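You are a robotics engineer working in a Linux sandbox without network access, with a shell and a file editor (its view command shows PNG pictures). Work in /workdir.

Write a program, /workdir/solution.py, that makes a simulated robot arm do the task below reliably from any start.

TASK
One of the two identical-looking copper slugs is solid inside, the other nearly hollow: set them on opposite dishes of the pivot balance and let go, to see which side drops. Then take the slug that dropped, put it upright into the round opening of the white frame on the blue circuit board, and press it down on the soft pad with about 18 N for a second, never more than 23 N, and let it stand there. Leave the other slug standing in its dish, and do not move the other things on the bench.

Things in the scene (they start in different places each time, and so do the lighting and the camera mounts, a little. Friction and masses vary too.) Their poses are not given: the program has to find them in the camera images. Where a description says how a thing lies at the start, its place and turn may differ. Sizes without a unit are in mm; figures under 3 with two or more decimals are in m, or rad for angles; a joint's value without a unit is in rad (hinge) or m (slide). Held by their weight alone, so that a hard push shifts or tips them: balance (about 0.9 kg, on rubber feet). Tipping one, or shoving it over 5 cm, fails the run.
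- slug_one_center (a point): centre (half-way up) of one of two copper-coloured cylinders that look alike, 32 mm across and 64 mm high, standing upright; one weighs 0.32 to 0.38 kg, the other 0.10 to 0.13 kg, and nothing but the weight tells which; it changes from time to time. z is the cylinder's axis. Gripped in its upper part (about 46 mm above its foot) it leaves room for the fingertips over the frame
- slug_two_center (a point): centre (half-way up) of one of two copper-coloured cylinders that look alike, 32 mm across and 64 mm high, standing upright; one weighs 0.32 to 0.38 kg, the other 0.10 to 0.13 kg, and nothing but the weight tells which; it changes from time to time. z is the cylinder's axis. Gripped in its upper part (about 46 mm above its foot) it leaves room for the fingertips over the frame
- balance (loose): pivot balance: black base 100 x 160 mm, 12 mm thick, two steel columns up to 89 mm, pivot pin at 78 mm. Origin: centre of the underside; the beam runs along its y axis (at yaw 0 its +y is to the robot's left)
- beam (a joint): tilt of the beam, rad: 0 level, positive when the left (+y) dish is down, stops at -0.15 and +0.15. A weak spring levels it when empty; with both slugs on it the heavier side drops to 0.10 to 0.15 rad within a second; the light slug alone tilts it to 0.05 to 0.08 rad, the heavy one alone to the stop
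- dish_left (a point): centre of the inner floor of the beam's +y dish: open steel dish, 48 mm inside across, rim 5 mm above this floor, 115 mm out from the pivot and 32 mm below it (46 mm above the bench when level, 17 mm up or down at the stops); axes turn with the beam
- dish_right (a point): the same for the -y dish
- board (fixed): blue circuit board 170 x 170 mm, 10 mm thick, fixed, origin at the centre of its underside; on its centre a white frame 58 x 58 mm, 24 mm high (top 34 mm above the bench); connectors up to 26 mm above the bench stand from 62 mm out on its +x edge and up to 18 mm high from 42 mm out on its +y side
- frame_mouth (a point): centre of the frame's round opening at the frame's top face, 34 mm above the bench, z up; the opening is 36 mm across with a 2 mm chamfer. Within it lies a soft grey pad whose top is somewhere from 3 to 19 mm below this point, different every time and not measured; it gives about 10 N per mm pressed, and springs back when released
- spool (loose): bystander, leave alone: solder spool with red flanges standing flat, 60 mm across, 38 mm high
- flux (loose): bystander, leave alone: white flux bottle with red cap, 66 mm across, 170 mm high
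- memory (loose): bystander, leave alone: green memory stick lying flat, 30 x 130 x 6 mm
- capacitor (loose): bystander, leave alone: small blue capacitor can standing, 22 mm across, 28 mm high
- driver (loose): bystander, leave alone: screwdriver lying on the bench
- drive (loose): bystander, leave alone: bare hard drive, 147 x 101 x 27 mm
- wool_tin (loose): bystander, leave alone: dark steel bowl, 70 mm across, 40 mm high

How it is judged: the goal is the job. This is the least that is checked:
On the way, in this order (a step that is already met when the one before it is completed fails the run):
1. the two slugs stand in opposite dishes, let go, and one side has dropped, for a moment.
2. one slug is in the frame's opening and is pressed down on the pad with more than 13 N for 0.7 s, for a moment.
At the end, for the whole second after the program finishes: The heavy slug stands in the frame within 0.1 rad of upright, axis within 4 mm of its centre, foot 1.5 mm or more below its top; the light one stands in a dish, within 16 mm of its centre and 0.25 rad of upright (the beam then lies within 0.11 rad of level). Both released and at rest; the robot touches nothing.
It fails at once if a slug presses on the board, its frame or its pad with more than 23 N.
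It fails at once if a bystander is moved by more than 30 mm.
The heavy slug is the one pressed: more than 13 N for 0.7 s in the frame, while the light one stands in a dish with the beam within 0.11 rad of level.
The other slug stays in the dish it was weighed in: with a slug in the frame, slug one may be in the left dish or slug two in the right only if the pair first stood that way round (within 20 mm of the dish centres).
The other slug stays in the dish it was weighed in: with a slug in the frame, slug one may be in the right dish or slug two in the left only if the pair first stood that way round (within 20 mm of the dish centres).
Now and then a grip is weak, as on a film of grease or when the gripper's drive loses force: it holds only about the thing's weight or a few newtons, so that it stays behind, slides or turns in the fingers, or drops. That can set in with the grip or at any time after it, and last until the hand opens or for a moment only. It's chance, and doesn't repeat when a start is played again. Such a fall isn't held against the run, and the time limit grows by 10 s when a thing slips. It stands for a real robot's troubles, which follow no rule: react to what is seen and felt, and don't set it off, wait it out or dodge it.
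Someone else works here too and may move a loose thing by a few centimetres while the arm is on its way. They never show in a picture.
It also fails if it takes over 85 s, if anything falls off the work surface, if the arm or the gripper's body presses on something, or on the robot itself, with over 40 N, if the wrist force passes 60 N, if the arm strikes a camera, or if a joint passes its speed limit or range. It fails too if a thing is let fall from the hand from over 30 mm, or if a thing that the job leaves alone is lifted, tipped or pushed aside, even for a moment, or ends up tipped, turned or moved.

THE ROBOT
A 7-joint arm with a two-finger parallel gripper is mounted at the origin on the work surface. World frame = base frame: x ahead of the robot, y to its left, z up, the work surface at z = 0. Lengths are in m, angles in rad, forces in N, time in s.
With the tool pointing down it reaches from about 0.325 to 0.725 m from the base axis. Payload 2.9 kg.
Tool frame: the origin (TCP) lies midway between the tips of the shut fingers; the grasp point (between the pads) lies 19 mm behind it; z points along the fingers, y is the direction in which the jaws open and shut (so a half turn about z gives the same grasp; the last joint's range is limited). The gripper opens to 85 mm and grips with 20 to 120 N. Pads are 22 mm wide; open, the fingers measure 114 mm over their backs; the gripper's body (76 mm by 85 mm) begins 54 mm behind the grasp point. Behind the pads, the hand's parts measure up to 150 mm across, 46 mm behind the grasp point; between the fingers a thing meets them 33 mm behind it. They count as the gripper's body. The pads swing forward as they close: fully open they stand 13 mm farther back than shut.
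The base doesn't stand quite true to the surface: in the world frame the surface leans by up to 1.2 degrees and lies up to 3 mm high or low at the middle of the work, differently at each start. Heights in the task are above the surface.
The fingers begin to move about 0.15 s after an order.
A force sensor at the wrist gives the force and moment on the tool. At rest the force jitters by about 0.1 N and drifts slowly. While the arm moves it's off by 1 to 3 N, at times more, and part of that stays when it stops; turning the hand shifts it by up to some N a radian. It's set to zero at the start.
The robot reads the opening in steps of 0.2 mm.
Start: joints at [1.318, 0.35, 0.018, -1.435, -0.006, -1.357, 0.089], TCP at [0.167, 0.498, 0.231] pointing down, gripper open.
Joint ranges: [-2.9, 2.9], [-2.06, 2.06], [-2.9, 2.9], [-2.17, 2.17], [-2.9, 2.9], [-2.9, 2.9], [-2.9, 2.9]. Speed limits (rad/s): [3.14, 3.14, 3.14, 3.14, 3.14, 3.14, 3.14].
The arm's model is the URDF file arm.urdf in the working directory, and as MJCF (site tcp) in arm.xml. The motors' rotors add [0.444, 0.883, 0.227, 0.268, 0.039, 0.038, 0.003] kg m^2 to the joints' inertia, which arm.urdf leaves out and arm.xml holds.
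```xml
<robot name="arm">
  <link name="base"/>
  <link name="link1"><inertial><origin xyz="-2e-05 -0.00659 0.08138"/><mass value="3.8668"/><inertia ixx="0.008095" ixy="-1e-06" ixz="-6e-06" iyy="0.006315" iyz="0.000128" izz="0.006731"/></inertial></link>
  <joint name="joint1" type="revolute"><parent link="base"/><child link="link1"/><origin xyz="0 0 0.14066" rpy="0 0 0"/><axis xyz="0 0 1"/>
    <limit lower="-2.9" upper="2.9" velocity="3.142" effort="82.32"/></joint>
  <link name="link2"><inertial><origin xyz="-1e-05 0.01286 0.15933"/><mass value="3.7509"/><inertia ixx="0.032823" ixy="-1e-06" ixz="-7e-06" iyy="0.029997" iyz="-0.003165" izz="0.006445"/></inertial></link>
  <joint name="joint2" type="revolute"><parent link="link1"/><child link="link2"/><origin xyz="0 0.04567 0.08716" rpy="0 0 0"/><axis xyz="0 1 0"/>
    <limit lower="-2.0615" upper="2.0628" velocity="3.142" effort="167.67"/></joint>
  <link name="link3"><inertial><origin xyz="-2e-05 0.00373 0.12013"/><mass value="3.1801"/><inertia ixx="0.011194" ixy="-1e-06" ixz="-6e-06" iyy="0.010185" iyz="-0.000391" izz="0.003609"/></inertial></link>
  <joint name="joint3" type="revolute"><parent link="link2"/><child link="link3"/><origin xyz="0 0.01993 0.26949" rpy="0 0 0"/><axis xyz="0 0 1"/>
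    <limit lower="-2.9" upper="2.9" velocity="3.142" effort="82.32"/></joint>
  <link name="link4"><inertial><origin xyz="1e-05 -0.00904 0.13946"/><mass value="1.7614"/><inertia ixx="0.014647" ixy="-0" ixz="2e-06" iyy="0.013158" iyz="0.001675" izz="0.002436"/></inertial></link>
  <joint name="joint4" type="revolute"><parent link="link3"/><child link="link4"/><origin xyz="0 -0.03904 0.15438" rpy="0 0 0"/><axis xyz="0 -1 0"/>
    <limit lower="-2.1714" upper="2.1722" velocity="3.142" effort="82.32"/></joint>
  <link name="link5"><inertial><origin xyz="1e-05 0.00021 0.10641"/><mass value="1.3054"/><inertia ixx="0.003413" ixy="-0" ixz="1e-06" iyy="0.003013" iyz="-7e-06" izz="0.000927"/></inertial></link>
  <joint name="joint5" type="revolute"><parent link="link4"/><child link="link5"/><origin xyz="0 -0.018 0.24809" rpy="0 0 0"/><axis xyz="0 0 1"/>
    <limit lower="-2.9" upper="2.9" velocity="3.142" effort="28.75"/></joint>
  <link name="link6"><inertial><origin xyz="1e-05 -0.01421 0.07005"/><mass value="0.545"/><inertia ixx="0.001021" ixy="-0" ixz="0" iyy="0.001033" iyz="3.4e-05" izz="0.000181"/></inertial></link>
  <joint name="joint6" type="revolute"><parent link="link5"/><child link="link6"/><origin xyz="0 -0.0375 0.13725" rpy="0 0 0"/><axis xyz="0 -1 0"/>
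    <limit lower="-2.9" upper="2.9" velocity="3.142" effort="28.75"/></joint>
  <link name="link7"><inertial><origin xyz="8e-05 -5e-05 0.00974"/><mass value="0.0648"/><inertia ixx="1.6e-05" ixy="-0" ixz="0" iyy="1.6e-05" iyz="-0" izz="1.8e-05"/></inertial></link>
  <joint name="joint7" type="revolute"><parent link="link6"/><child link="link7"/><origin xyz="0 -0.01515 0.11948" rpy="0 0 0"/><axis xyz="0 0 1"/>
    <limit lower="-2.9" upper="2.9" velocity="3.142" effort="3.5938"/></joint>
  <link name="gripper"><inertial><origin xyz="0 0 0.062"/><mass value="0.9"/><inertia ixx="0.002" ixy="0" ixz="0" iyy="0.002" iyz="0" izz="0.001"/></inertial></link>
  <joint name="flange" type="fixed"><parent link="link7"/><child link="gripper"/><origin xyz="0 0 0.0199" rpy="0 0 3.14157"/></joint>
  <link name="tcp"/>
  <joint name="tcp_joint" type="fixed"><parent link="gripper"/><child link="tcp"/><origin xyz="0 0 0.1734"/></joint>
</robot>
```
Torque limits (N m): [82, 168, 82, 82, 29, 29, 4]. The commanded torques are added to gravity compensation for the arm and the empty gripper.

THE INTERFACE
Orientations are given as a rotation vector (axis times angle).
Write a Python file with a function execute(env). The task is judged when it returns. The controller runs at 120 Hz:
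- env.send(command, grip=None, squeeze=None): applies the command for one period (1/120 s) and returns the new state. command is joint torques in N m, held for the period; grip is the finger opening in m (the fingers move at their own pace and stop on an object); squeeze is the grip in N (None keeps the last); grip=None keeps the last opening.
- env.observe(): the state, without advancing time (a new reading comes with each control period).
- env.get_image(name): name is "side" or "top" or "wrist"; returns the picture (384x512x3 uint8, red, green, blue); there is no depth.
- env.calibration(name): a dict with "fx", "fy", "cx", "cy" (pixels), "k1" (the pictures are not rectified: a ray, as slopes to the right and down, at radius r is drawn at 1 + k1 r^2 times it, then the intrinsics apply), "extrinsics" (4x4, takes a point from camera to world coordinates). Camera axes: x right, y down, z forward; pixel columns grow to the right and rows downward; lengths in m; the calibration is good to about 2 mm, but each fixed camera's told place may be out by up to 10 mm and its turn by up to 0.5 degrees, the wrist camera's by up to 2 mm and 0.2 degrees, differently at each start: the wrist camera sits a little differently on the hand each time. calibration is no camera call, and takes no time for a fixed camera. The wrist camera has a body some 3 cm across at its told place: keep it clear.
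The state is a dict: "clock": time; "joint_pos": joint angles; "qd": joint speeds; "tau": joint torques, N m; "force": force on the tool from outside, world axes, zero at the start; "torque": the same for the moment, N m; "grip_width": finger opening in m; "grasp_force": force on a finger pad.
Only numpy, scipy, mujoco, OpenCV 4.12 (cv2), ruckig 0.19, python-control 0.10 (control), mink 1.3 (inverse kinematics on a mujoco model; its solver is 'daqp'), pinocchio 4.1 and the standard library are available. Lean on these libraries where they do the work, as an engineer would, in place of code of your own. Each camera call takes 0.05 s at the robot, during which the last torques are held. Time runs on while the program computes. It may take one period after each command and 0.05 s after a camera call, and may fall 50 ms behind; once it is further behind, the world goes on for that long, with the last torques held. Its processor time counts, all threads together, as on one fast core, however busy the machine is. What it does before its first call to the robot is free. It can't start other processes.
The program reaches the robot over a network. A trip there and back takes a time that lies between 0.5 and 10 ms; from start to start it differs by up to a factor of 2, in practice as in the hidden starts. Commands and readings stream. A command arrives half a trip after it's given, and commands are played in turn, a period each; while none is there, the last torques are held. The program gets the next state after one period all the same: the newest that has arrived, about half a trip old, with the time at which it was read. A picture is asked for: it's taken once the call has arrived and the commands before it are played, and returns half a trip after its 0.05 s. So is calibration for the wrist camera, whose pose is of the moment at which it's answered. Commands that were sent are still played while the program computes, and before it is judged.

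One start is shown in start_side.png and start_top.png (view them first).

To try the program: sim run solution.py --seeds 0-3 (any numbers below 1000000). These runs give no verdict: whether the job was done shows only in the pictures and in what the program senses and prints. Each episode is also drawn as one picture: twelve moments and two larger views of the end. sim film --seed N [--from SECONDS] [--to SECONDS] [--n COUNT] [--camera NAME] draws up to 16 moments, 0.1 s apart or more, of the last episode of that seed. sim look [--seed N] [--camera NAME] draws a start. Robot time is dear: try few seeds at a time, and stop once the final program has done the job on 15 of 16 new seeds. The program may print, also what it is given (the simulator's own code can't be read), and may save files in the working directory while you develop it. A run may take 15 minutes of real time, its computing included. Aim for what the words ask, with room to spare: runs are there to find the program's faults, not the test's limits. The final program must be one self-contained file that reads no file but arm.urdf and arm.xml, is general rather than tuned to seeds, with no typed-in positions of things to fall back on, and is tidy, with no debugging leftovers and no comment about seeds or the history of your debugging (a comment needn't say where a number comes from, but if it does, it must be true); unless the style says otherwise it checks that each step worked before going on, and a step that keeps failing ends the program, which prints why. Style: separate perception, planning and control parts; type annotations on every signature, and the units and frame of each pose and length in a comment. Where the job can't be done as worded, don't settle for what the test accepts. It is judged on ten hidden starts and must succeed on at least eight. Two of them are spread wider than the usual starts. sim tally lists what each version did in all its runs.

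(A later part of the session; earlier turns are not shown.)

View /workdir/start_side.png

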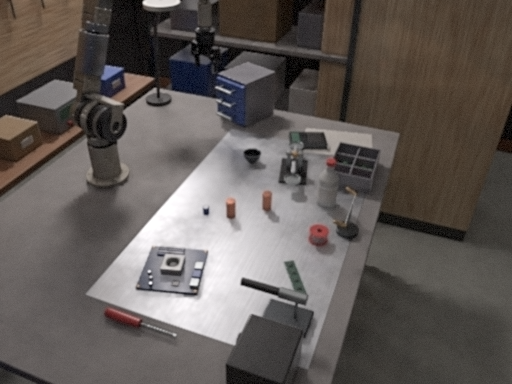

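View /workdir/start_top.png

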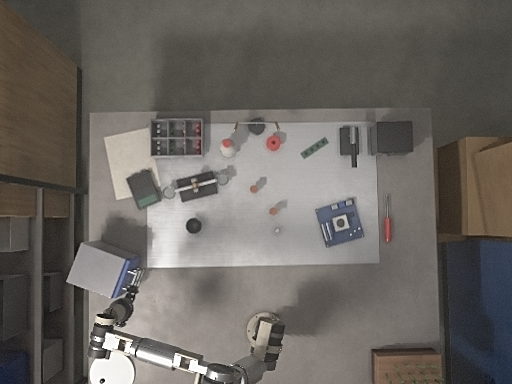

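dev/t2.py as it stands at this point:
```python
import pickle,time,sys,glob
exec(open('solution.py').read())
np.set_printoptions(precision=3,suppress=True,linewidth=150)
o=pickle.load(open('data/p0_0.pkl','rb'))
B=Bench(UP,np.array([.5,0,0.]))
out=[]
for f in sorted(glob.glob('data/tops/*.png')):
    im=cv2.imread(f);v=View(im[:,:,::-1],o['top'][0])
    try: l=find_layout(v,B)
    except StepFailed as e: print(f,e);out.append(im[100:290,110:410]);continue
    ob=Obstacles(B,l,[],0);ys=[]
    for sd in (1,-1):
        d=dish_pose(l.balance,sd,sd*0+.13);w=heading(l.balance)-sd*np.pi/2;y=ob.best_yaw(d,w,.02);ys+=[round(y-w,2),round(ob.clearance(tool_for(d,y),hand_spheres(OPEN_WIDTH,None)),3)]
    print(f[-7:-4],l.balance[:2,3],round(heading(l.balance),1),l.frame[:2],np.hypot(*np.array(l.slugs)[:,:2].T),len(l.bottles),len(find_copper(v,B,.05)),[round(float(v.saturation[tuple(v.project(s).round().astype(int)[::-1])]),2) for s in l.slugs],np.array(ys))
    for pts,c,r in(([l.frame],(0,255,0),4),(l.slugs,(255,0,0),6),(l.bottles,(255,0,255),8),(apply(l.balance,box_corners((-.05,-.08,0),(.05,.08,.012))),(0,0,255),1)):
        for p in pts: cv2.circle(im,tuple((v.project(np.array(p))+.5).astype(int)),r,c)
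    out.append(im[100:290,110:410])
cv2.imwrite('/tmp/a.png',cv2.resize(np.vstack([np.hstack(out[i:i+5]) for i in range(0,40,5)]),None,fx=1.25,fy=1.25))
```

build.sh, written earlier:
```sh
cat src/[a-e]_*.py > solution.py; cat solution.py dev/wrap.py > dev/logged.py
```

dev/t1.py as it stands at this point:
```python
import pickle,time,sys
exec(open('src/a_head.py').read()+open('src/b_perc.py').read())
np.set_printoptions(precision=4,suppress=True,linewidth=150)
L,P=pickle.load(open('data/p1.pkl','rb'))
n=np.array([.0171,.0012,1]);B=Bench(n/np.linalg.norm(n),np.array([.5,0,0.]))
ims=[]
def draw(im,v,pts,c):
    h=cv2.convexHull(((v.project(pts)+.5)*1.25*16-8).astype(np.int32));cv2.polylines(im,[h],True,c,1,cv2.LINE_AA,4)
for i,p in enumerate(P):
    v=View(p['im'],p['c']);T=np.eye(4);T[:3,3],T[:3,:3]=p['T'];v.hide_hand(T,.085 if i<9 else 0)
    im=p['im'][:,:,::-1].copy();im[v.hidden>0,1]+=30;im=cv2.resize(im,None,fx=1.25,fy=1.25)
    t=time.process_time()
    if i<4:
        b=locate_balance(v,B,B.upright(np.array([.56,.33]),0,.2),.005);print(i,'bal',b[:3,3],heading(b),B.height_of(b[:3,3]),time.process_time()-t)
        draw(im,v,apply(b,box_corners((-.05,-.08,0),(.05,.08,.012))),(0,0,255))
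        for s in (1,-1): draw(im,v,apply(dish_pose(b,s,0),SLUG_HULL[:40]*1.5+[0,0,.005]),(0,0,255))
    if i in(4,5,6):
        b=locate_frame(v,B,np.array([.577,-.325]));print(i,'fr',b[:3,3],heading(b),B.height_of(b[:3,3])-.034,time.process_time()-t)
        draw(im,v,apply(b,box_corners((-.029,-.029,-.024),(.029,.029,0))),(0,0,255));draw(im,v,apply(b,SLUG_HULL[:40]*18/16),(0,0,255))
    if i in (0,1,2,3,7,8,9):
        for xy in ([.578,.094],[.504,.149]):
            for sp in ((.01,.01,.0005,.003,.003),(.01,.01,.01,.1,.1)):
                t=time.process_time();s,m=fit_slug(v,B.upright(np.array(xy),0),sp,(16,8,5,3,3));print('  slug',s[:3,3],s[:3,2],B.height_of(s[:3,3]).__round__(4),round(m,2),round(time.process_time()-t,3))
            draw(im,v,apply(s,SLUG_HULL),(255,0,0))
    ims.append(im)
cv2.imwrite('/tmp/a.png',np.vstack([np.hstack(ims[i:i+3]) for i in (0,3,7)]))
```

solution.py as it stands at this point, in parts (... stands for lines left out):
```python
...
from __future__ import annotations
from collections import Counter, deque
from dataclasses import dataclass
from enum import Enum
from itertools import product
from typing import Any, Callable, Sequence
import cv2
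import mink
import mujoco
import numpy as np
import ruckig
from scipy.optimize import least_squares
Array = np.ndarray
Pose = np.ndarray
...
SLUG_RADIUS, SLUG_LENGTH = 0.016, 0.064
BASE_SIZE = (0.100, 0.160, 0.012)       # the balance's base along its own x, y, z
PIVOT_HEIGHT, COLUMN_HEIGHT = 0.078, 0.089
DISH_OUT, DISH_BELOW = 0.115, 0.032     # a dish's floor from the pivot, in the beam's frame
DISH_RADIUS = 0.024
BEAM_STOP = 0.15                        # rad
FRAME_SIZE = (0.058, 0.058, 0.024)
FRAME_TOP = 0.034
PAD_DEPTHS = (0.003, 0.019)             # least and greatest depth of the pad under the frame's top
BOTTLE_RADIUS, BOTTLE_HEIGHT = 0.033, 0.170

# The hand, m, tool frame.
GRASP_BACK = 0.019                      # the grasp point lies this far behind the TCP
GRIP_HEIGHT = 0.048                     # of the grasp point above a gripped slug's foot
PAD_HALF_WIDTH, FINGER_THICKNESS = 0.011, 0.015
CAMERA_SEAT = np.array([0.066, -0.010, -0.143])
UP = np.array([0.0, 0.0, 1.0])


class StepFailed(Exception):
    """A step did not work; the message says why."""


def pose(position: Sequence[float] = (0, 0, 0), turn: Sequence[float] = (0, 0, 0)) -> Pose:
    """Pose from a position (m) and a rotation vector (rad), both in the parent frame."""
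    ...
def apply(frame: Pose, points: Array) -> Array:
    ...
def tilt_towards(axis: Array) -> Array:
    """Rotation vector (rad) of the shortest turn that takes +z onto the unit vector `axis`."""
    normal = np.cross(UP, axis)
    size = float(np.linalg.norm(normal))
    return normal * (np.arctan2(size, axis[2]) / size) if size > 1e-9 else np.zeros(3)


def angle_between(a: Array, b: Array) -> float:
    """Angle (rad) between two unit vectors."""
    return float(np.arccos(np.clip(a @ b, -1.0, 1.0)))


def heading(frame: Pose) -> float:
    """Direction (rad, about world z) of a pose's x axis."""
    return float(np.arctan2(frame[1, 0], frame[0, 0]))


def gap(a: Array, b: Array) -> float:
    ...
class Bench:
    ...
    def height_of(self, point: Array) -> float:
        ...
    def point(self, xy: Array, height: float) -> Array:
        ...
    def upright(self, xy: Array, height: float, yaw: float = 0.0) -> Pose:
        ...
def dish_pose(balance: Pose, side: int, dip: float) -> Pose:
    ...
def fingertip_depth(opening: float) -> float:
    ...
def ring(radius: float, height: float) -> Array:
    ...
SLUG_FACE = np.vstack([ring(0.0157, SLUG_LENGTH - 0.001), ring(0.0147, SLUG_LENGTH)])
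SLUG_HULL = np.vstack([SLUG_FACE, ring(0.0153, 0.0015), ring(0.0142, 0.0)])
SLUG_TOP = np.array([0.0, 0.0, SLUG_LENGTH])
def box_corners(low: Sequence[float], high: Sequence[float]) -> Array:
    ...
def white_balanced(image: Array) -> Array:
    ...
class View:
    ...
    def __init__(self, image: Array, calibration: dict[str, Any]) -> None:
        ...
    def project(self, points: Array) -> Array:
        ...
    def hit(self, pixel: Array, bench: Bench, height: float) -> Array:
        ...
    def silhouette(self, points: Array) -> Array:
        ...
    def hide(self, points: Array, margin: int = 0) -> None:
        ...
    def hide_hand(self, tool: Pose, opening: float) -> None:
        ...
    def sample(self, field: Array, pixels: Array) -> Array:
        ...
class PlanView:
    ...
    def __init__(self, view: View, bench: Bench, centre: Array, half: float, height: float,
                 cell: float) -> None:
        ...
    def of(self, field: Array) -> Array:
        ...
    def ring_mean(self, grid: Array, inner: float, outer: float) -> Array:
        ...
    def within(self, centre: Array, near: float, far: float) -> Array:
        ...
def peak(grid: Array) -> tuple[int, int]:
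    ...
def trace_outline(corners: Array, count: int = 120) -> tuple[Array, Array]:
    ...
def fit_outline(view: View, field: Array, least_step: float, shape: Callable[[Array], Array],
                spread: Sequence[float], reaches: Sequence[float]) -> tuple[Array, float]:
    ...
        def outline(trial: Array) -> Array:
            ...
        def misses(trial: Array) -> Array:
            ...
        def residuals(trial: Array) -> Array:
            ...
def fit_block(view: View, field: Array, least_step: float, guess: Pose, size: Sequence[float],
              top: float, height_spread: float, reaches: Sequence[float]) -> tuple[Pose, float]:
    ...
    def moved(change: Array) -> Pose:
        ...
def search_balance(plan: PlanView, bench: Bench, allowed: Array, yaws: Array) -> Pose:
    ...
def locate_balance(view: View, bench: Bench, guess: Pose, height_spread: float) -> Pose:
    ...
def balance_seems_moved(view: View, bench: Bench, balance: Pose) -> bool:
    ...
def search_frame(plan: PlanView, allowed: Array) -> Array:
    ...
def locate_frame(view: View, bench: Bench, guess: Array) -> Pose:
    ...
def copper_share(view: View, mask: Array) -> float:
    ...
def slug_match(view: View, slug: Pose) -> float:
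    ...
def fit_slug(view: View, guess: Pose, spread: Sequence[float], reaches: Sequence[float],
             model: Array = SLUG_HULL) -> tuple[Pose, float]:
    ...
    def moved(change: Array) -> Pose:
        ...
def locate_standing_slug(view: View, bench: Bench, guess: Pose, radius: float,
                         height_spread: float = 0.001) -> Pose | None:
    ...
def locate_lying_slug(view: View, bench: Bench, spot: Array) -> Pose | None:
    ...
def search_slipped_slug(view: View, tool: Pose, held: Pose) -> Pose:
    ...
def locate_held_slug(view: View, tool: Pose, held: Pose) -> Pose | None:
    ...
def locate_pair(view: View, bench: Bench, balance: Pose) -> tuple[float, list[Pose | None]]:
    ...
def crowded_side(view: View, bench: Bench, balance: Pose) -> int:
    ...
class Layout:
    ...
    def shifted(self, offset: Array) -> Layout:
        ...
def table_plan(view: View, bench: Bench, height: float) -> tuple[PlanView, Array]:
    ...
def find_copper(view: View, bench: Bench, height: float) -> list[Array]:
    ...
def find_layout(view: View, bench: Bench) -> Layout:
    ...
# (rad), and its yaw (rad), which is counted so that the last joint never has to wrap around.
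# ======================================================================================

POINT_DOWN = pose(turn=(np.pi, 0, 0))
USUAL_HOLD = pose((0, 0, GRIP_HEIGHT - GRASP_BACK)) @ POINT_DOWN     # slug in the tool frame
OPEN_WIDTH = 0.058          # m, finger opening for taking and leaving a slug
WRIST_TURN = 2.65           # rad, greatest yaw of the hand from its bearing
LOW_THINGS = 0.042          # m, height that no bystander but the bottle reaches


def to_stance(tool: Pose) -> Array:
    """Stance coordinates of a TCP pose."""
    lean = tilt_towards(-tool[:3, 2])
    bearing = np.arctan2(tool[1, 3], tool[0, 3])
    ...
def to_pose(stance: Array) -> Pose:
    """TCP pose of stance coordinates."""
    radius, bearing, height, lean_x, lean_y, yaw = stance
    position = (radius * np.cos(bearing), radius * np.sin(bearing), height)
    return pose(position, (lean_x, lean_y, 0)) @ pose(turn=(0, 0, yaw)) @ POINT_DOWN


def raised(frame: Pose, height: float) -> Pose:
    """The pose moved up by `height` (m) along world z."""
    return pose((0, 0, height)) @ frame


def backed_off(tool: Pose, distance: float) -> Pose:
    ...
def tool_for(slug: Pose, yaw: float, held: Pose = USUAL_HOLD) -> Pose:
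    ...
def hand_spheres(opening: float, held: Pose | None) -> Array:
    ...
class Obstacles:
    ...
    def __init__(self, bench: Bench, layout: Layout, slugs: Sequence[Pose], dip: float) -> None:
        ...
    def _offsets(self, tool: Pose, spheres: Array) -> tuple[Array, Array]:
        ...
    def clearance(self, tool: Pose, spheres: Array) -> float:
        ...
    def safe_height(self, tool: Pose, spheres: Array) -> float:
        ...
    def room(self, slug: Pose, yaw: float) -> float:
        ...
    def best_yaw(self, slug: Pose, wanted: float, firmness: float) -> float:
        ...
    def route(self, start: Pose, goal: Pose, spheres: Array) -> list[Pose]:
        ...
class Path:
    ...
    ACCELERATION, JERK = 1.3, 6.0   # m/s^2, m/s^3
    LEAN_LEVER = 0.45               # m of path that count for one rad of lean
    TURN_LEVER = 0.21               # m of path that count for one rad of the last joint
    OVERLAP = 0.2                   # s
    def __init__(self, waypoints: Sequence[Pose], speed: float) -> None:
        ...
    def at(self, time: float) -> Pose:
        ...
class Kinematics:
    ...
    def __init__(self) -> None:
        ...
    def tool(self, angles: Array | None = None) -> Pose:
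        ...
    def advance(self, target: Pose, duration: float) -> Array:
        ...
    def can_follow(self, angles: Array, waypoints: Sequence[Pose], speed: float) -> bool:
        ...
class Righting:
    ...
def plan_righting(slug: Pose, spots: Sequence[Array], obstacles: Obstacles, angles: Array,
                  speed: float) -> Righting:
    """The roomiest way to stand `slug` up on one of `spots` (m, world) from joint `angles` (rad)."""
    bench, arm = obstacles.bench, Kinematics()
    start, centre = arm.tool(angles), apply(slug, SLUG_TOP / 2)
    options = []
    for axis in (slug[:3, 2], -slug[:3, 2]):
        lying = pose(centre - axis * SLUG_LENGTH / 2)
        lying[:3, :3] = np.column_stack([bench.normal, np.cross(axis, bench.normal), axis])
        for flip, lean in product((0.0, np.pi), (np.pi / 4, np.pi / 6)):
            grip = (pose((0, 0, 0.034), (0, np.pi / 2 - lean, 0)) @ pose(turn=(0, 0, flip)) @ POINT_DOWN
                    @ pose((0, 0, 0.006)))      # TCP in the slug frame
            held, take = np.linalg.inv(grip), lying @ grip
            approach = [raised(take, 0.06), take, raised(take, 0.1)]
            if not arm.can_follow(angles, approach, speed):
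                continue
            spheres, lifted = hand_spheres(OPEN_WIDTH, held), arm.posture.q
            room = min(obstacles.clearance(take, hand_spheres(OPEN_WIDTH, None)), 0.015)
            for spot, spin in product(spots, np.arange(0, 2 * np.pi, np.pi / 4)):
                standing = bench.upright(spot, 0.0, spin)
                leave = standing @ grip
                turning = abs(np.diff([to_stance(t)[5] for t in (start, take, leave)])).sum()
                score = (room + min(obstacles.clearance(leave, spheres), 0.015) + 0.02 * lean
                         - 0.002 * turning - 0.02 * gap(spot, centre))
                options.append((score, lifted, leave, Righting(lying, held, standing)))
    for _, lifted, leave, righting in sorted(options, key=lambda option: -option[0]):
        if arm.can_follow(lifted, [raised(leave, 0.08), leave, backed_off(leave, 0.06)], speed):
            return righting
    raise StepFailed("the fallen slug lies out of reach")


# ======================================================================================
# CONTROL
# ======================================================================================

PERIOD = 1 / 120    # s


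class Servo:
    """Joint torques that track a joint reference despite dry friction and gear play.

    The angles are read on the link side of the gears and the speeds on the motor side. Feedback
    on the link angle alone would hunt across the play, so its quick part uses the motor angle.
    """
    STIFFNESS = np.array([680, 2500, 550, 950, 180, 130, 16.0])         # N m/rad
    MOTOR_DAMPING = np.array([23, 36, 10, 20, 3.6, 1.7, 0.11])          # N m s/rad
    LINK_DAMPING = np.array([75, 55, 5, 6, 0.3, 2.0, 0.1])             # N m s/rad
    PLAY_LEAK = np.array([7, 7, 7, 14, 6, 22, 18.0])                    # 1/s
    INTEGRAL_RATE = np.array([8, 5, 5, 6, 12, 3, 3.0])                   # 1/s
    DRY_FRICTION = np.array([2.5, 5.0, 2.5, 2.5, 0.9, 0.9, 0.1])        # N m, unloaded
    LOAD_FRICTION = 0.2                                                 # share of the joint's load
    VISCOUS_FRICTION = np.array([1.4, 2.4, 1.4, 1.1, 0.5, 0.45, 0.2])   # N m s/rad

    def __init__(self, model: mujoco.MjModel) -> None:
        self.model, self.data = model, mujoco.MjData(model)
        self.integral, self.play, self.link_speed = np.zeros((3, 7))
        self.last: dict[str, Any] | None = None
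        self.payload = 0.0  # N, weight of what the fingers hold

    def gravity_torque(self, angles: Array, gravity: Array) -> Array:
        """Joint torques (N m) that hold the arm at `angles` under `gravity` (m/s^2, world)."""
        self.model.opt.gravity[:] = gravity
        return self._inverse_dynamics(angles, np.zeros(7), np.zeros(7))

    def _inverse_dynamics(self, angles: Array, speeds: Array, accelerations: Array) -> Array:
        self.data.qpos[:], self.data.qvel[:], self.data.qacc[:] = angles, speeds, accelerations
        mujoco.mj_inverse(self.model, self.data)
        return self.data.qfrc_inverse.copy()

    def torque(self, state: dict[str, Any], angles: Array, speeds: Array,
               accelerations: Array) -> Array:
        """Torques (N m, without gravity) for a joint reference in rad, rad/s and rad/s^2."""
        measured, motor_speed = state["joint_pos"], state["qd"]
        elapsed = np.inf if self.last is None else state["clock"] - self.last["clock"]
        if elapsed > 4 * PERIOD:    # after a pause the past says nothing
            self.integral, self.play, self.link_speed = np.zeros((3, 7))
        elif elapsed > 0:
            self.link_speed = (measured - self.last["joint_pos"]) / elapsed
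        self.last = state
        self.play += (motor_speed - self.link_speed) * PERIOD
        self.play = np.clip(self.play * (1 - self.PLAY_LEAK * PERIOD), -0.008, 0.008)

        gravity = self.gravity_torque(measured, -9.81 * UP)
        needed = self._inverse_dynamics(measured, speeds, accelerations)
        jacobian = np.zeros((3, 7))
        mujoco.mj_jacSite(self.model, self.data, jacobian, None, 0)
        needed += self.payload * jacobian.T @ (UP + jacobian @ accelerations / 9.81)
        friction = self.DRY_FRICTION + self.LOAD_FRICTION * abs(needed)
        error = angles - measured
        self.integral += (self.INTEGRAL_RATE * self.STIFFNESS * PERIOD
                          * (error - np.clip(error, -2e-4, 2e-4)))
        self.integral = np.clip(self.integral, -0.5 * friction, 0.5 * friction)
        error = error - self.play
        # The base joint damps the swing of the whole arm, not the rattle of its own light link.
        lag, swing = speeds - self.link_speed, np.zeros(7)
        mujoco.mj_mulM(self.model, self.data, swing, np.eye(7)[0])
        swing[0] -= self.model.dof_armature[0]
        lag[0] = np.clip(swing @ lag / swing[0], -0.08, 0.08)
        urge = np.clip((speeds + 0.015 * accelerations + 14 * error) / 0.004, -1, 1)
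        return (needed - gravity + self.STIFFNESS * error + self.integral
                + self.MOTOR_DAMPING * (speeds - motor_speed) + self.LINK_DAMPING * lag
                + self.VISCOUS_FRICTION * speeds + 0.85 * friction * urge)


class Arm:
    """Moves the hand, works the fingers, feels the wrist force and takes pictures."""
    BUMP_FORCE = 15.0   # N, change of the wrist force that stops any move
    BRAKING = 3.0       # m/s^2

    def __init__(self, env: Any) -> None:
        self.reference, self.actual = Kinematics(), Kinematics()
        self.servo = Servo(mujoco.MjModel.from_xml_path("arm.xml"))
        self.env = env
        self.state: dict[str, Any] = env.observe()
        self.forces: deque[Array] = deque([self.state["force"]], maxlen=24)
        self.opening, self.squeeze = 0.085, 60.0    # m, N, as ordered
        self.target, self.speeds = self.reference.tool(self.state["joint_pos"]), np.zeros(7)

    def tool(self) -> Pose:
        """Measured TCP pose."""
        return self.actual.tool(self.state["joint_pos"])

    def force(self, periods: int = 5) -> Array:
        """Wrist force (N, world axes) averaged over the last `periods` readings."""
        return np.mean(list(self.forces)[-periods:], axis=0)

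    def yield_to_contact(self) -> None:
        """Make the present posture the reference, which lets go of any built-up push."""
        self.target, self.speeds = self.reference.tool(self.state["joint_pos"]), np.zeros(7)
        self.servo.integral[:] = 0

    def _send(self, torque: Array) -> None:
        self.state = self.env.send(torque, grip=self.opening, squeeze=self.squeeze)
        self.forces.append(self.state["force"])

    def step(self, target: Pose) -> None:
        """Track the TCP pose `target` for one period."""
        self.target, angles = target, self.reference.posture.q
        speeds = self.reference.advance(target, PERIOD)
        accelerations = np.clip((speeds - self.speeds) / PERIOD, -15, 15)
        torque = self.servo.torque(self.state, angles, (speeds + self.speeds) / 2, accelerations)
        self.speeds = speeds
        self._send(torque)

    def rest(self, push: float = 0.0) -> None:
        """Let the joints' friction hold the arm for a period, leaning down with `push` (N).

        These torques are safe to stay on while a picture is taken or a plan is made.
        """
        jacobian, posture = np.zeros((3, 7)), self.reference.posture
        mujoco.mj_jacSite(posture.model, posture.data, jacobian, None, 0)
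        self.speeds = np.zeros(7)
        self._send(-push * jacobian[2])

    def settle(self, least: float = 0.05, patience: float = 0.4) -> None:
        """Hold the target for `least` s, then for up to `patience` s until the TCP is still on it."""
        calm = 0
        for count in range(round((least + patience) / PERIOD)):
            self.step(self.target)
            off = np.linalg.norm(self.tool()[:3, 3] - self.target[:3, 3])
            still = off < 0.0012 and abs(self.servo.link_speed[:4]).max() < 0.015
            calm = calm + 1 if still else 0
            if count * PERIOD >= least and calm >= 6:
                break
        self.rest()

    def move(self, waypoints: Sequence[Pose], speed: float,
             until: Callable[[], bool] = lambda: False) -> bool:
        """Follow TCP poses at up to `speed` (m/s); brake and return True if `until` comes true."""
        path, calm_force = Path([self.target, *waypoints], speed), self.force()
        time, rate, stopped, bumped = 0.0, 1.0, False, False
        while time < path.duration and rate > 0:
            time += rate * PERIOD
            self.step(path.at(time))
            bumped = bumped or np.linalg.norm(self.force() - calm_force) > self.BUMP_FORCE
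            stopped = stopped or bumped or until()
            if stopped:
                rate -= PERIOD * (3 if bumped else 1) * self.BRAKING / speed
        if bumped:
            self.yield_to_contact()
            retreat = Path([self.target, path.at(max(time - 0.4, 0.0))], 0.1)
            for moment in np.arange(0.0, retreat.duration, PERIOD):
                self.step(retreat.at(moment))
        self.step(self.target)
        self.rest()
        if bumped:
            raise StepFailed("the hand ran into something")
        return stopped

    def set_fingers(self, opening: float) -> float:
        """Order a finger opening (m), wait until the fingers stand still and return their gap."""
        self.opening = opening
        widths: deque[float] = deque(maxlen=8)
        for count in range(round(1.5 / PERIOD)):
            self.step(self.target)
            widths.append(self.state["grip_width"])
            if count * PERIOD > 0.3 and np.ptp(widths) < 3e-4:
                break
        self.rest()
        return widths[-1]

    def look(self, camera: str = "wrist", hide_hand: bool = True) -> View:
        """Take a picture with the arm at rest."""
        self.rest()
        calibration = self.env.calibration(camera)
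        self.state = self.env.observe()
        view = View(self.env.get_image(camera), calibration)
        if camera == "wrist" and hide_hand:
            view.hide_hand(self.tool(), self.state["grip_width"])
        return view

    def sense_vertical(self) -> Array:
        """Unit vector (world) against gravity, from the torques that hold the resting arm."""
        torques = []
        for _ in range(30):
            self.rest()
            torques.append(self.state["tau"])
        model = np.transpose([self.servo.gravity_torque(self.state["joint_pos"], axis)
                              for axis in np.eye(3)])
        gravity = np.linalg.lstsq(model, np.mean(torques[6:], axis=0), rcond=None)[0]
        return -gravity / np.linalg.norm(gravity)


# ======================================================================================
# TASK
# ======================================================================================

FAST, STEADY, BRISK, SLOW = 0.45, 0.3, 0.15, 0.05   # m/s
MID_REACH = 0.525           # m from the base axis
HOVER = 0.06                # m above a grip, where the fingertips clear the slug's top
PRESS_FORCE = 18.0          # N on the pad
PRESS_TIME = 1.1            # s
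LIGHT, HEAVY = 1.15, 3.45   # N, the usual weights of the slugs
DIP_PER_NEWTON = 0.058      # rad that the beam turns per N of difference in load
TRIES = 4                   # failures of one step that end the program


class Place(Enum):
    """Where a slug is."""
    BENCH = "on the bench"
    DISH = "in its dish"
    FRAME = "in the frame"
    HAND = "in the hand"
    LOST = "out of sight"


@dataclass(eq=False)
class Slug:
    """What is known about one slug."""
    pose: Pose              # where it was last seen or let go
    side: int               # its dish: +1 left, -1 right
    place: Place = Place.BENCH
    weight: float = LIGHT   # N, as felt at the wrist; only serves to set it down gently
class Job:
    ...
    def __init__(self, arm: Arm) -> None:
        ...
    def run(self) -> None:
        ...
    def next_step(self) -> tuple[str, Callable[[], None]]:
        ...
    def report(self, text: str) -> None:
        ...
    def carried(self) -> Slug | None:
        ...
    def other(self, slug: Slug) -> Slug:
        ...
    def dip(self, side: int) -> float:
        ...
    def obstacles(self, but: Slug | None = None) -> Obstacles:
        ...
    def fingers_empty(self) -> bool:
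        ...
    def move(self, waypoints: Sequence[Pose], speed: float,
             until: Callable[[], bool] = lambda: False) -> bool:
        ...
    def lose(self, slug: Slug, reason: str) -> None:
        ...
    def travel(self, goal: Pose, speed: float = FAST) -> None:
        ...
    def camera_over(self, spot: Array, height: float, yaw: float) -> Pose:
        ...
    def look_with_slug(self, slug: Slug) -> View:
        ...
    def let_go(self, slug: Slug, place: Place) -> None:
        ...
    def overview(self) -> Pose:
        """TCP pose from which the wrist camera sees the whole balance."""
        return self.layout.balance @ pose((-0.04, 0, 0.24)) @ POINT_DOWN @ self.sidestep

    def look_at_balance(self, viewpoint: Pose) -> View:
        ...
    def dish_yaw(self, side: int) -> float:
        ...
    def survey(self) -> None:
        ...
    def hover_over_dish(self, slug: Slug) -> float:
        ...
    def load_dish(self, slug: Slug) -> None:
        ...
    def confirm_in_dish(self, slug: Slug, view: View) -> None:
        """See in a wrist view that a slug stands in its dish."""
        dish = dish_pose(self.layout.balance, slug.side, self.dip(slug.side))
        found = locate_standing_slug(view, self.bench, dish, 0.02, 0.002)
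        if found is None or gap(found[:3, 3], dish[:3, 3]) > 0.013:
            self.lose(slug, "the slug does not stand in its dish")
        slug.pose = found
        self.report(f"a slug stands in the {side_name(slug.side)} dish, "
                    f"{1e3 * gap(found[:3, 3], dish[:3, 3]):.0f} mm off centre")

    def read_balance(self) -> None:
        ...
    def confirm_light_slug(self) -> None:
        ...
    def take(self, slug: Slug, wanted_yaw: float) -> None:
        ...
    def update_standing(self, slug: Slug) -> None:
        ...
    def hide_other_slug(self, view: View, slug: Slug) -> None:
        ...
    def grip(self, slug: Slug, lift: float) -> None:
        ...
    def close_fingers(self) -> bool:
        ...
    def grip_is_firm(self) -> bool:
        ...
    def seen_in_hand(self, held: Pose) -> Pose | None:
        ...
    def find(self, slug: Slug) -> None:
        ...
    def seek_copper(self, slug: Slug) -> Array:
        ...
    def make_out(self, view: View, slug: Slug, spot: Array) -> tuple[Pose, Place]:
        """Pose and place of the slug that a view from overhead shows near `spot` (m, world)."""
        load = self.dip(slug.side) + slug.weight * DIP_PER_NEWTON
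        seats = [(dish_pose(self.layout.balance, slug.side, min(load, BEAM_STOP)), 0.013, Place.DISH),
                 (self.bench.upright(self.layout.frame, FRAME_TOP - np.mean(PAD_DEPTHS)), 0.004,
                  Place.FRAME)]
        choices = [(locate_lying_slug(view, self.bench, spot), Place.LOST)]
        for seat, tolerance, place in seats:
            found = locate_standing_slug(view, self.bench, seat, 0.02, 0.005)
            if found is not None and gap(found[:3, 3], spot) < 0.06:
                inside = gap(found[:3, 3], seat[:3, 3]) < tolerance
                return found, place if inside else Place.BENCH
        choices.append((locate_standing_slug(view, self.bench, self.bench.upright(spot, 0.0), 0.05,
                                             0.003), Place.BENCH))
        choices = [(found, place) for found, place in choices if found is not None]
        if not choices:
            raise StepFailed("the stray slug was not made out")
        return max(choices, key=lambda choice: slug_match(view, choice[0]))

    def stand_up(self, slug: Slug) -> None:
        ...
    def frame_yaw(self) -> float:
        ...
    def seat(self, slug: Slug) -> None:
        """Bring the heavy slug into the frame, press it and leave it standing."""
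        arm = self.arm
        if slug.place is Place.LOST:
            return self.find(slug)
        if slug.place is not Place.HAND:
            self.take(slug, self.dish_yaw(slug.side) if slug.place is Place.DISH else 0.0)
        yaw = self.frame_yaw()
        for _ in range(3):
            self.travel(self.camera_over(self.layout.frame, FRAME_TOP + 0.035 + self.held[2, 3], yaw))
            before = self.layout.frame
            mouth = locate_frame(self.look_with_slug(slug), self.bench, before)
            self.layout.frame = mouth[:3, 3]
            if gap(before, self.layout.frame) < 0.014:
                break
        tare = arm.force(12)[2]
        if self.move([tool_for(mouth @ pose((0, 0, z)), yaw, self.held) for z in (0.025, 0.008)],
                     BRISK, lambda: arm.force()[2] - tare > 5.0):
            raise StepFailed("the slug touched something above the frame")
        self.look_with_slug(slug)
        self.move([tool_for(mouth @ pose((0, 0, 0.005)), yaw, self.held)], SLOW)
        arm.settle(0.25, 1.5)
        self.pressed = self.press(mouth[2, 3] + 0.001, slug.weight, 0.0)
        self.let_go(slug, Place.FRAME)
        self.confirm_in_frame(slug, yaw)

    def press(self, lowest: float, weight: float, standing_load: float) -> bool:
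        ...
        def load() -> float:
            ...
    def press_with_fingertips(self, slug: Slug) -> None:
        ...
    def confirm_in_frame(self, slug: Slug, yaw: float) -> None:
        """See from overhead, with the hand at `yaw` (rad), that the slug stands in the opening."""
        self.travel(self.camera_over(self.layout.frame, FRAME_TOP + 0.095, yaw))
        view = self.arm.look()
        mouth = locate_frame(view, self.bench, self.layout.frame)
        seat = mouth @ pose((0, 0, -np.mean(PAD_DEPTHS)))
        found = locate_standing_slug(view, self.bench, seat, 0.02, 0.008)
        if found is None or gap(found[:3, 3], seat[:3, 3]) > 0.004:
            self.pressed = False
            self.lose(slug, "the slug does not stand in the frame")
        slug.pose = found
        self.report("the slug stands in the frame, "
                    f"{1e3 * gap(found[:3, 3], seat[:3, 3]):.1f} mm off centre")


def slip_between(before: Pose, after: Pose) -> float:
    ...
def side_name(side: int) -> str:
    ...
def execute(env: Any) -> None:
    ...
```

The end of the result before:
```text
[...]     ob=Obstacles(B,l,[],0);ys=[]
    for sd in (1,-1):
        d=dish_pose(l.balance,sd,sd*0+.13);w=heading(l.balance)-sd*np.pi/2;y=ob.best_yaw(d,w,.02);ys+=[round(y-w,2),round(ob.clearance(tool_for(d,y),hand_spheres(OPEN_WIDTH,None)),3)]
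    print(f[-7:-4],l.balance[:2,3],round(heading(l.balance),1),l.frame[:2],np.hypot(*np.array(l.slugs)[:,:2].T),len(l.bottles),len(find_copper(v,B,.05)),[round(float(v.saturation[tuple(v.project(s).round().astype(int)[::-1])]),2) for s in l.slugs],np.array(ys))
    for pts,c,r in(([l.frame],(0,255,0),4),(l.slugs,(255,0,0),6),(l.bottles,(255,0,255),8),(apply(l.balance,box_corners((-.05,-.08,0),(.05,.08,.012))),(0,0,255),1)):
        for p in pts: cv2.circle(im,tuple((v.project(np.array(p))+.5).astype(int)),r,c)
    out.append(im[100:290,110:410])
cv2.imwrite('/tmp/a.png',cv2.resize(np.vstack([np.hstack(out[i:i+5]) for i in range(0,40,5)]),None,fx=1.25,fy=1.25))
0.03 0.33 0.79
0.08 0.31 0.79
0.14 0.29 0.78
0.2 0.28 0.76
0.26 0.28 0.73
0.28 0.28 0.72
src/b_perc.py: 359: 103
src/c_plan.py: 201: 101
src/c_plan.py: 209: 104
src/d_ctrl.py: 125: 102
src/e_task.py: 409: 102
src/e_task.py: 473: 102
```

```bash
cd /workdir && python dev/t2.py; sed -n 359p src/b_perc.py; sed -n '201p;209,210p' src/c_plan.py; sed -n 125p src/d_ctrl.py; sed -n '409,411p;473p' src/e_task.py
python - <<'E'
import ast,re
src=open('/workdir/solution.py').read();t=ast.parse(src)
names=[n.name for n in ast.walk(t) if isinstance(n,(ast.FunctionDef,ast.ClassDef))]
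names+=[x.id for n in ast.walk(t) if isinstance(n,ast.Assign) for tg in n.targets for x in ast.walk(tg) if isinstance(x,ast.Name) and x.id.isupper()]
names+=[a.asname or a.name for n in ast.walk(t) if isinstance(n,(ast.Import,ast.ImportFrom)) for a in n.names]
print('unused',[n for n in set(names) if len(re.findall(r'\b'+n+r'\b',src))<2])
for n in ast.walk(t):
    if isinstance(n,ast.FunctionDef):
        if n.returns is None or any(a.annotation is None and a.arg!='self' for a in n.args.args): print('unannotated',n.name)
print(len(src.splitlines()))
E
```

```text
200 [0.57  0.208] -0.2 [ 0.566 -0.108] [0.468 0.483] 1 2 [0.41, 0.41] [0.    0.015 0.    0.015]
201 [0.662 0.104] 0.0 [ 0.526 -0.26 ] [0.595 0.55 ] 1 2 [0.43, 0.45] [0.    0.015 0.    0.015]
202 [0.61  0.268] 0.1 [ 0.462 -0.276] [0.48  0.429] 1 2 [0.42, 0.43] [0.    0.015 0.    0.015]
203 [0.566 0.272] -0.1 [ 0.61  -0.112] [0.514 0.479] 1 2 [0.46, 0.44] [0.    0.015 0.    0.015]
204 [0.494 0.332] -0.2 [ 0.558 -0.24 ] [0.549 0.472] 1 2 [0.41, 0.4] [0.    0.015 0.    0.015]
205 [0.602 0.16 ] -0.2 [ 0.486 -0.276] [0.526 0.507] 1 2 [0.47, 0.47] [0.    0.015 0.    0.015]
206 [0.57  0.272] -0.1 [ 0.53  -0.312] [0.458 0.524] 1 2 [0.35, 0.34] [0.    0.015 0.    0.015]
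207 [0.682 0.172] 0.0 [ 0.658 -0.116] [0.501 0.574] 1 2 [0.42, 0.44] [0.    0.015 0.    0.015]
208 [0.702 0.112] 0.0 [ 0.534 -0.168] [0.614 0.522] 1 2 [0.4, 0.39] [0.    0.015 0.    0.015]
209 [0.59  0.208] -0.2 [ 0.614 -0.244] [0.512 0.478] 2 2 [0.35, 0.34] [0.    0.015 0.    0.015]
210 [0.682 0.116] 0.0 [ 0.446 -0.268] [0.538 0.551] 1 2 [0.4, 0.4] [0.    0.015 0.    0.015]
211 [0.694 0.148] 0.0 [ 0.614 -0.224] [0.591 0.591] 1 2 [0.45, 0.44] [0.    0.015 0.    0.015]
212 [0.65  0.108] 0.1 [ 0.438 -0.356] [0.506 0.433] 1 2 [0.35, 0.34] [0.    0.015 0.    0.015]
213 [0.662 0.168] -0.1 [ 0.626 -0.096] [0.456 0.576] 1 2 [0.35, 0.38] [0.    0.015 0.    0.015]
214 [0.69  0.076] 0.2 [ 0.458 -0.208] [0.449 0.433] 1 2 [0.32, 0.33] [0.    0.015 0.    0.015]
215 [0.598 0.128] 0.1 [ 0.506 -0.212] [0.456 0.482] 1 2 [0.44, 0.43] [0.    0.015 0.    0.015]
216 [0.626 0.244] 0.0 [ 0.498 -0.096] [0.557 0.49 ] 1 2 [0.44, 0.43] [0.    0.015 0.    0.015]
217 [0.53  0.308] 0.1 [ 0.518 -0.292] [0.449 0.527] 1 2 [0.4, 0.41] [0.    0.015 0.    0.015]
218 [0.626 0.224] 0.1 [ 0.65  -0.132] [0.559 0.475] 1 2 [0.42, 0.45] [0.    0.015 0.    0.015]
219 [0.63 0.18] 0.2 [ 0.462 -0.296] [0.512 0.442] 1 2 [0.32, 0.26] [0.    0.015 0.    0.015]
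220 [0.702 0.092] 0.2 [ 0.478 -0.224] [0.596 0.518] 1 2 [0.36, 0.34] [0.    0.014 0.    0.015]
221 [0.61  0.256] 0.1 [ 0.518 -0.248] [0.574 0.428] 1 2 [0.34, 0.36] [0.    0.015 0.    0.013]
222 [0.658 0.14 ] 0.2 [ 0.522 -0.176] [0.548 0.459] 1 2 [0.32, 0.34] [0.    0.015 0.    0.015]
223 [0.67  0.076] -0.1 [ 0.53 -0.2 ] [0.56  0.462] 1 2 [0.42, 0.42] [0.    0.015 0.    0.015]
224 [0.618 0.252] -0.2 [ 0.49  -0.184] [0.613 0.494] 1 2 [0.31, 0.31] [0.    0.015 0.    0.015]
225 [0.538 0.156] -0.2 [ 0.582 -0.236] [0.457 0.521] 1 2 [0.43, 0.42] [0.    0.015 0.    0.015]
226 [0.634 0.196] 0.2 [ 0.614 -0.28 ] [0.53  0.578] 1 2 [0.33, 0.33] [0.    0.015 0.    0.015]
227 [0.606 0.108] -0.1 [ 0.638 -0.164] [0.479 0.506] 1 2 [0.33, 0.32] [0.    0.015 0.    0.015]
228 [0.534 0.228] -0.1 [ 0.598 -0.288] [0.464 0.585] 1 2 [0.35, 0.35] [0.    0.015 0.    0.015]
229 [0.634 0.164] -0.1 [ 0.558 -0.228] [0.586 0.414] 1 2 [0.39, 0.4] [0.    0.015 0.    0.015]
230 [0.686 0.1  ] 0.2 [ 0.526 -0.224] [0.465 0.625] 1 2 [0.42, 0.4] [0.    0.015 0.    0.015]
231 [0.502 0.244] -0.1 [ 0.526 -0.34 ] [0.515 0.622] 1 2 [0.35, 0.34] [0.    0.015 0.    0.015]
232 [0.538 0.068] -0.1 [ 0.614 -0.272] [0.461 0.548] 1 2 [0.45, 0.43] [0.    0.015 0.    0.015]
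233 [0.538 0.284] -0.1 [ 0.57  -0.168] [0.439 0.575] 1 2 [0.44, 0.41] [0.    0.015 0.    0.015]
234 [0.69  0.052] -0.2 [ 0.662 -0.196] [0.54  0.634] 1 2 [0.43, 0.4] [-0.17   0.015  0.     0.015]
235 [0.63  0.096] -0.2 [ 0.618 -0.172] [0.483 0.428] 1 2 [0.34, 0.37] [0.    0.015 0.    0.015]
236 [0.63 0.24] 0.1 [ 0.458 -0.188] [0.555 0.513] 1 2 [0.41, 0.43] [0.    0.015 0.    0.015]
237 [0.646 0.168] 0.1 [ 0.57  -0.268] [0.541 0.535] 1 2 [0.43, 0.44] [0.    0.015 0.    0.015]
238 [0.706 0.084] 0.0 [ 0.546 -0.172] [0.615 0.557] 1 2 [0.44, 0.42] [0.    0.015 0.    0.015]
239 [0.646 0.032] -0.1 [ 0.59  -0.224] [0.515 0.466] 1 2 [0.45, 0.45] [0.    0.012 0.    0.015]
    """Rough pose of a slug that has slid along, or turned about, the pads from `held` (tool frame)."""
    """The roomiest way to stand `slug` up on one of `spots` (m, world) from joint `angles` (rad)."""
            grip = (pose((0, 0, 0.034), (0, np.pi / 2 - lean, 0)) @ pose(turn=(0, 0, flip)) @ POINT_DOWN
                    @ pose((0, 0, 0.006)))      # TCP in the slug frame
        """Hold the target for `least` s, then for up to `patience` s until the TCP is still on it."""
        seats = [(dish_pose(self.layout.balance, slug.side, min(load, BEAM_STOP)), 0.013, Place.DISH),
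                 (self.bench.upright(self.layout.frame, FRAME_TOP - np.mean(PAD_DEPTHS)), 0.004,
                  Place.FRAME)]
            self.travel(self.camera_over(self.layout.frame, FRAME_TOP + 0.035 + self.held[2, 3], yaw))
unused ['annotations', 'angle_between', 'execute']
1599
```

```bash
cd /workdir && python - <<'E'
def edit(f,pairs):
    s=open(f).read()
    for a,b in pairs:
        assert s.count(a)==1,(f,s.count(a),a)
        s=s.replace(a,b)
    open(f,'w').write(s)
edit('src/a_head.py',[('''def angle_between(a: Array, b: Array) -> float:
    """Angle (rad) between two unit vectors."""
    return float(np.arccos(np.clip(a @ b, -1.0, 1.0)))


''',''),
("UP = np.array([0.0, 0.0, 1.0])\n","\nUP = np.array([0.0, 0.0, 1.0])\n"),
("CAMERA_SEAT = np.array([0.066, -0.010, -0.143])\n","CAMERA_SEAT = np.array([0.066, -0.010, -0.143])     # roughly, for clearance and viewpoints\n"),
])
edit('src/b_perc.py',[('"""Rough pose of a slug that has slid along, or turned about, the pads from `held` (tool frame)."""','"""Rough pose of a slug that has slid or turned between the pads from `held` (tool frame)."""')])
edit('src/c_plan.py',[('"""The roomiest way to stand `slug` up on one of `spots` (m, world) from joint `angles` (rad)."""','"""The roomiest way to stand `slug` on one of `spots` (m, world) from joint `angles` (rad)."""'),
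('''            grip = (pose((0, 0, 0.034), (0, np.pi / 2 - lean, 0)) @ pose(turn=(0, 0, flip)) @ POINT_DOWN
                    @ pose((0, 0, 0.006)))      # TCP in the slug frame''','''            grip = (pose((0, 0, 0.034), (0, np.pi / 2 - lean, 0)) @ pose(turn=(0, 0, flip))
                    @ POINT_DOWN @ pose((0, 0, 0.006)))     # TCP in the slug frame'''),
('''def raised(frame''','''def within_reach(tool: Pose) -> Pose:
    """A high TCP pose, drawn in towards the base if the arm could not stretch that far."""
    stance = to_stance(tool)
    stance[0] = min(stance[0], HIGH_REACH)
    return to_pose(stance)


def raised(frame'''),
('''LOW_THINGS = 0.042 ''','''HIGH_REACH = 0.70           # m from the base axis, with the TCP up to 0.3 m high
LOW_THINGS = 0.042 '''),
])
edit('src/d_ctrl.py',[('"""Hold the target for `least` s, then for up to `patience` s until the TCP is still on it."""','"""Hold the target for `least` s, then up to `patience` s until the TCP is still on it."""'),
('''    MOTOR_DAMPING = np.array([23, 36, 10, 20, 3.6, 1.7, 0.11])          # N m s/rad
    LINK_DAMPING = np.array([75, 55, 5, 6, 0.3, 2.0, 0.1])             # N m s/rad''','''    MOTOR_DAMPING = np.array([23, 36, 10, 20, 3.6, 1.7, 0.11])          # N m s/rad
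    LINK_DAMPING = np.array([75, 55, 5, 6, 0.3, 2.0, 0.1])              # N m s/rad'''),
("3, 3.0])                   # 1/s","3, 3.0])                  # 1/s"),
])
edit('src/e_task.py',[('''        seats = [(dish_pose(self.layout.balance, slug.side, min(load, BEAM_STOP)), 0.013, Place.DISH),
                 (self.bench.upright(self.layout.frame, FRAME_TOP - np.mean(PAD_DEPTHS)), 0.004,
                  Place.FRAME)]
        choices = [(locate_lying_slug(view, self.bench, spot), Place.LOST)]
        for seat, tolerance, place in seats:
''','''        dish = dish_pose(self.layout.balance, slug.side, min(load, BEAM_STOP))
        pad = self.bench.upright(self.layout.frame, FRAME_TOP - np.mean(PAD_DEPTHS))
        for seat, tolerance, place in ((dish, DISH_PLAY, Place.DISH),
                                       (pad, FRAME_PLAY, Place.FRAME)):
'''),
('''        choices.append((locate_standing_slug(view, self.bench, self.bench.upright(spot, 0.0), 0.05,
                                             0.003), Place.BENCH))
        choices = [(found, place) for found, place in choices if found is not None]
''','''        lying = locate_lying_slug(view, self.bench, spot)
        upright = locate_standing_slug(view, self.bench, self.bench.upright(spot, 0.0), 0.05, 0.003)
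        choices = [(found, place) for found, place in ((lying, Place.LOST), (upright, Place.BENCH))
                   if found is not None]
'''),
("            self.travel(self.camera_over(self.layout.frame, FRAME_TOP + 0.035 + self.held[2, 3], yaw))\n            before = self.layout.frame\n",
 "            before = self.layout.frame\n            self.travel(self.camera_over(before, FRAME_TOP + 0.035 + self.held[2, 3], yaw))\n"),
("        return self.layout.balance @ pose((-0.04, 0, 0.24)) @ POINT_DOWN @ self.sidestep\n","        return within_reach(self.layout.balance @ pose((-0.04, 0, 0.24)) @ POINT_DOWN\n                            @ self.sidestep)\n"),
("gap(found[:3, 3], dish[:3, 3]) > 0.013","gap(found[:3, 3], dish[:3, 3]) > DISH_PLAY"),
("gap(found[:3, 3], seat[:3, 3]) > 0.004","gap(found[:3, 3], seat[:3, 3]) > FRAME_PLAY"),
("TRIES = 4 ","DISH_PLAY = 0.013           # m off centre within which a slug is taken to stand in its dish\nFRAME_PLAY = 0.004          # m, the same for the frame\nTRIES = 4 "),
("# N, as felt at the wrist; only serves to set it down gently","# N, as felt at the wrist, for handling; the balance decides which is heavy"),
("    pose: Pose              # where it was last seen or let go","    pose: Pose              # world frame, where it was last seen or let go"),
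])
E
sh build.sh; awk 'length>100{print FILENAME": "FNR": "length}' solution.py; python -c "
import os;os.chdir('/workdir');exec(open('solution.py').read())"; sim run solution.py --seeds 1000-1003
```

```text
solution.py: 1058: 103
seed 1000: ran (51.02 s, 0.48 s of it while the program computed)
  peaks (forces smoothed over 0.04 s; joint_speed as a share of its limit): {'wrist_N': 14.94, 'joint_speed': 0.71}; upsets: ['balance was moved 30 mm at 2.4 s']
  printed:
      8.9 s  took a slug on the bench; it feels like 3.5 N
     15.8 s  a slug stands in the left dish, 1 mm off centre
     22.6 s  took a slug on the bench; it feels like 1.3 N
     28.6 s  a slug stands in the right dish, 2 mm off centre
     30.7 s  the left side has dropped, by 0.14 rad
     35.8 s  took a slug in its dish; it feels like 3.4 N
     45.3 s  pressed with 17.3 to 17.6 N for 1.1 s
     47.6 s  the slug stands in the frame, 0.9 mm off centre
     49.6 s  a slug stands in the right dish, 3 mm off centre
     49.6 s  done
seed 1001: ran (50.03 s, 0.53 s of it while the program computed)
  peaks (forces smoothed over 0.04 s; joint_speed as a share of its limit): {'wrist_N': 15.58, 'joint_speed': 0.68}; upsets: ['balance was moved 31 mm at 4.7 s']
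  printed:
      8.5 s  took a slug on the bench; it feels like 1.3 N
     15.3 s  a slug stands in the left dish, 1 mm off centre
     21.0 s  took a slug on the bench; it feels like 3.9 N
     28.8 s  a slug stands in the right dish, 1 mm off centre
     30.7 s  the right side has dropped, by 0.12 rad
     35.6 s  took a slug in its dish; it feels like 3.9 N
     44.1 s  pressed with 17.6 to 18.1 N for 1.1 s
     46.4 s  the slug stands in the frame, 0.2 mm off centre
     48.7 s  a slug stands in the left dish, 0 mm off centre
     48.7 s  done
seed 1002: ran (47.42 s, 0.52 s of it while the program computed)
  peaks (forces smoothed over 0.04 s; joint_speed as a share of its limit): {'wrist_N': 15.79, 'joint_speed': 0.74}
  printed:
      7.6 s  took a slug on the bench; it feels like 1.7 N
     13.9 s  a slug stands in the left dish, 2 mm off centre
     19.2 s  took a slug on the bench; it feels like 3.4 N
     26.7 s  a slug stands in the right dish, 1 mm off centre
     28.6 s  the right side has dropped, by 0.13 rad
     33.5 s  took a slug in its dish; it feels like 3.2 N
     42.1 s  pressed with 17.5 to 18.5 N for 1.1 s
     44.0 s  the slug stands in the frame, 0.5 mm off centre
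     46.0 s  a slug stands in the left dish, 2 mm off centre
     46.0 s  done
seed 1003: ran (53.76 s, 0.53 s of it while the program computed)
  peaks (forces smoothed over 0.04 s; joint_speed as a share of its limit): {'wrist_N': 15.27, 'joint_speed': 0.68}; upsets: ['balance was moved 34 mm at 2.8 s']
  printed:
     10.3 s  could not load the left dish: the grip did not hold
     12.8 s  took a slug on the bench; it feels like 1.2 N
     19.5 s  a slug stands in the left dish, 2 mm off centre
     25.6 s  took a slug on the bench; it feels like 3.3 N
     33.4 s  a slug stands in the right dish, 1 mm off centre
     35.4 s  the right side has dropped, by 0.13 rad
     40.2 s  took a slug in its dish; it feels like 3.5 N
     48.3 s  pressed with 17.6 to 18.1 N for 1.1 s
     50.6 s  the slug stands in the frame, 0.3 mm off centre
     52.4 s  a slug stands in the left dish, 2 mm off centre
     52.4 s  done
seed 1000 drawn, picture: /workdir/pics/film_21_1000.png
seed 1001 drawn, picture: /workdir/pics/film_21_1001.png
seed 1002 drawn, picture: /workdir/pics/film_21_1002.png
seed 1003 drawn, picture: /workdir/pics/film_21_1003.png
4 run
```

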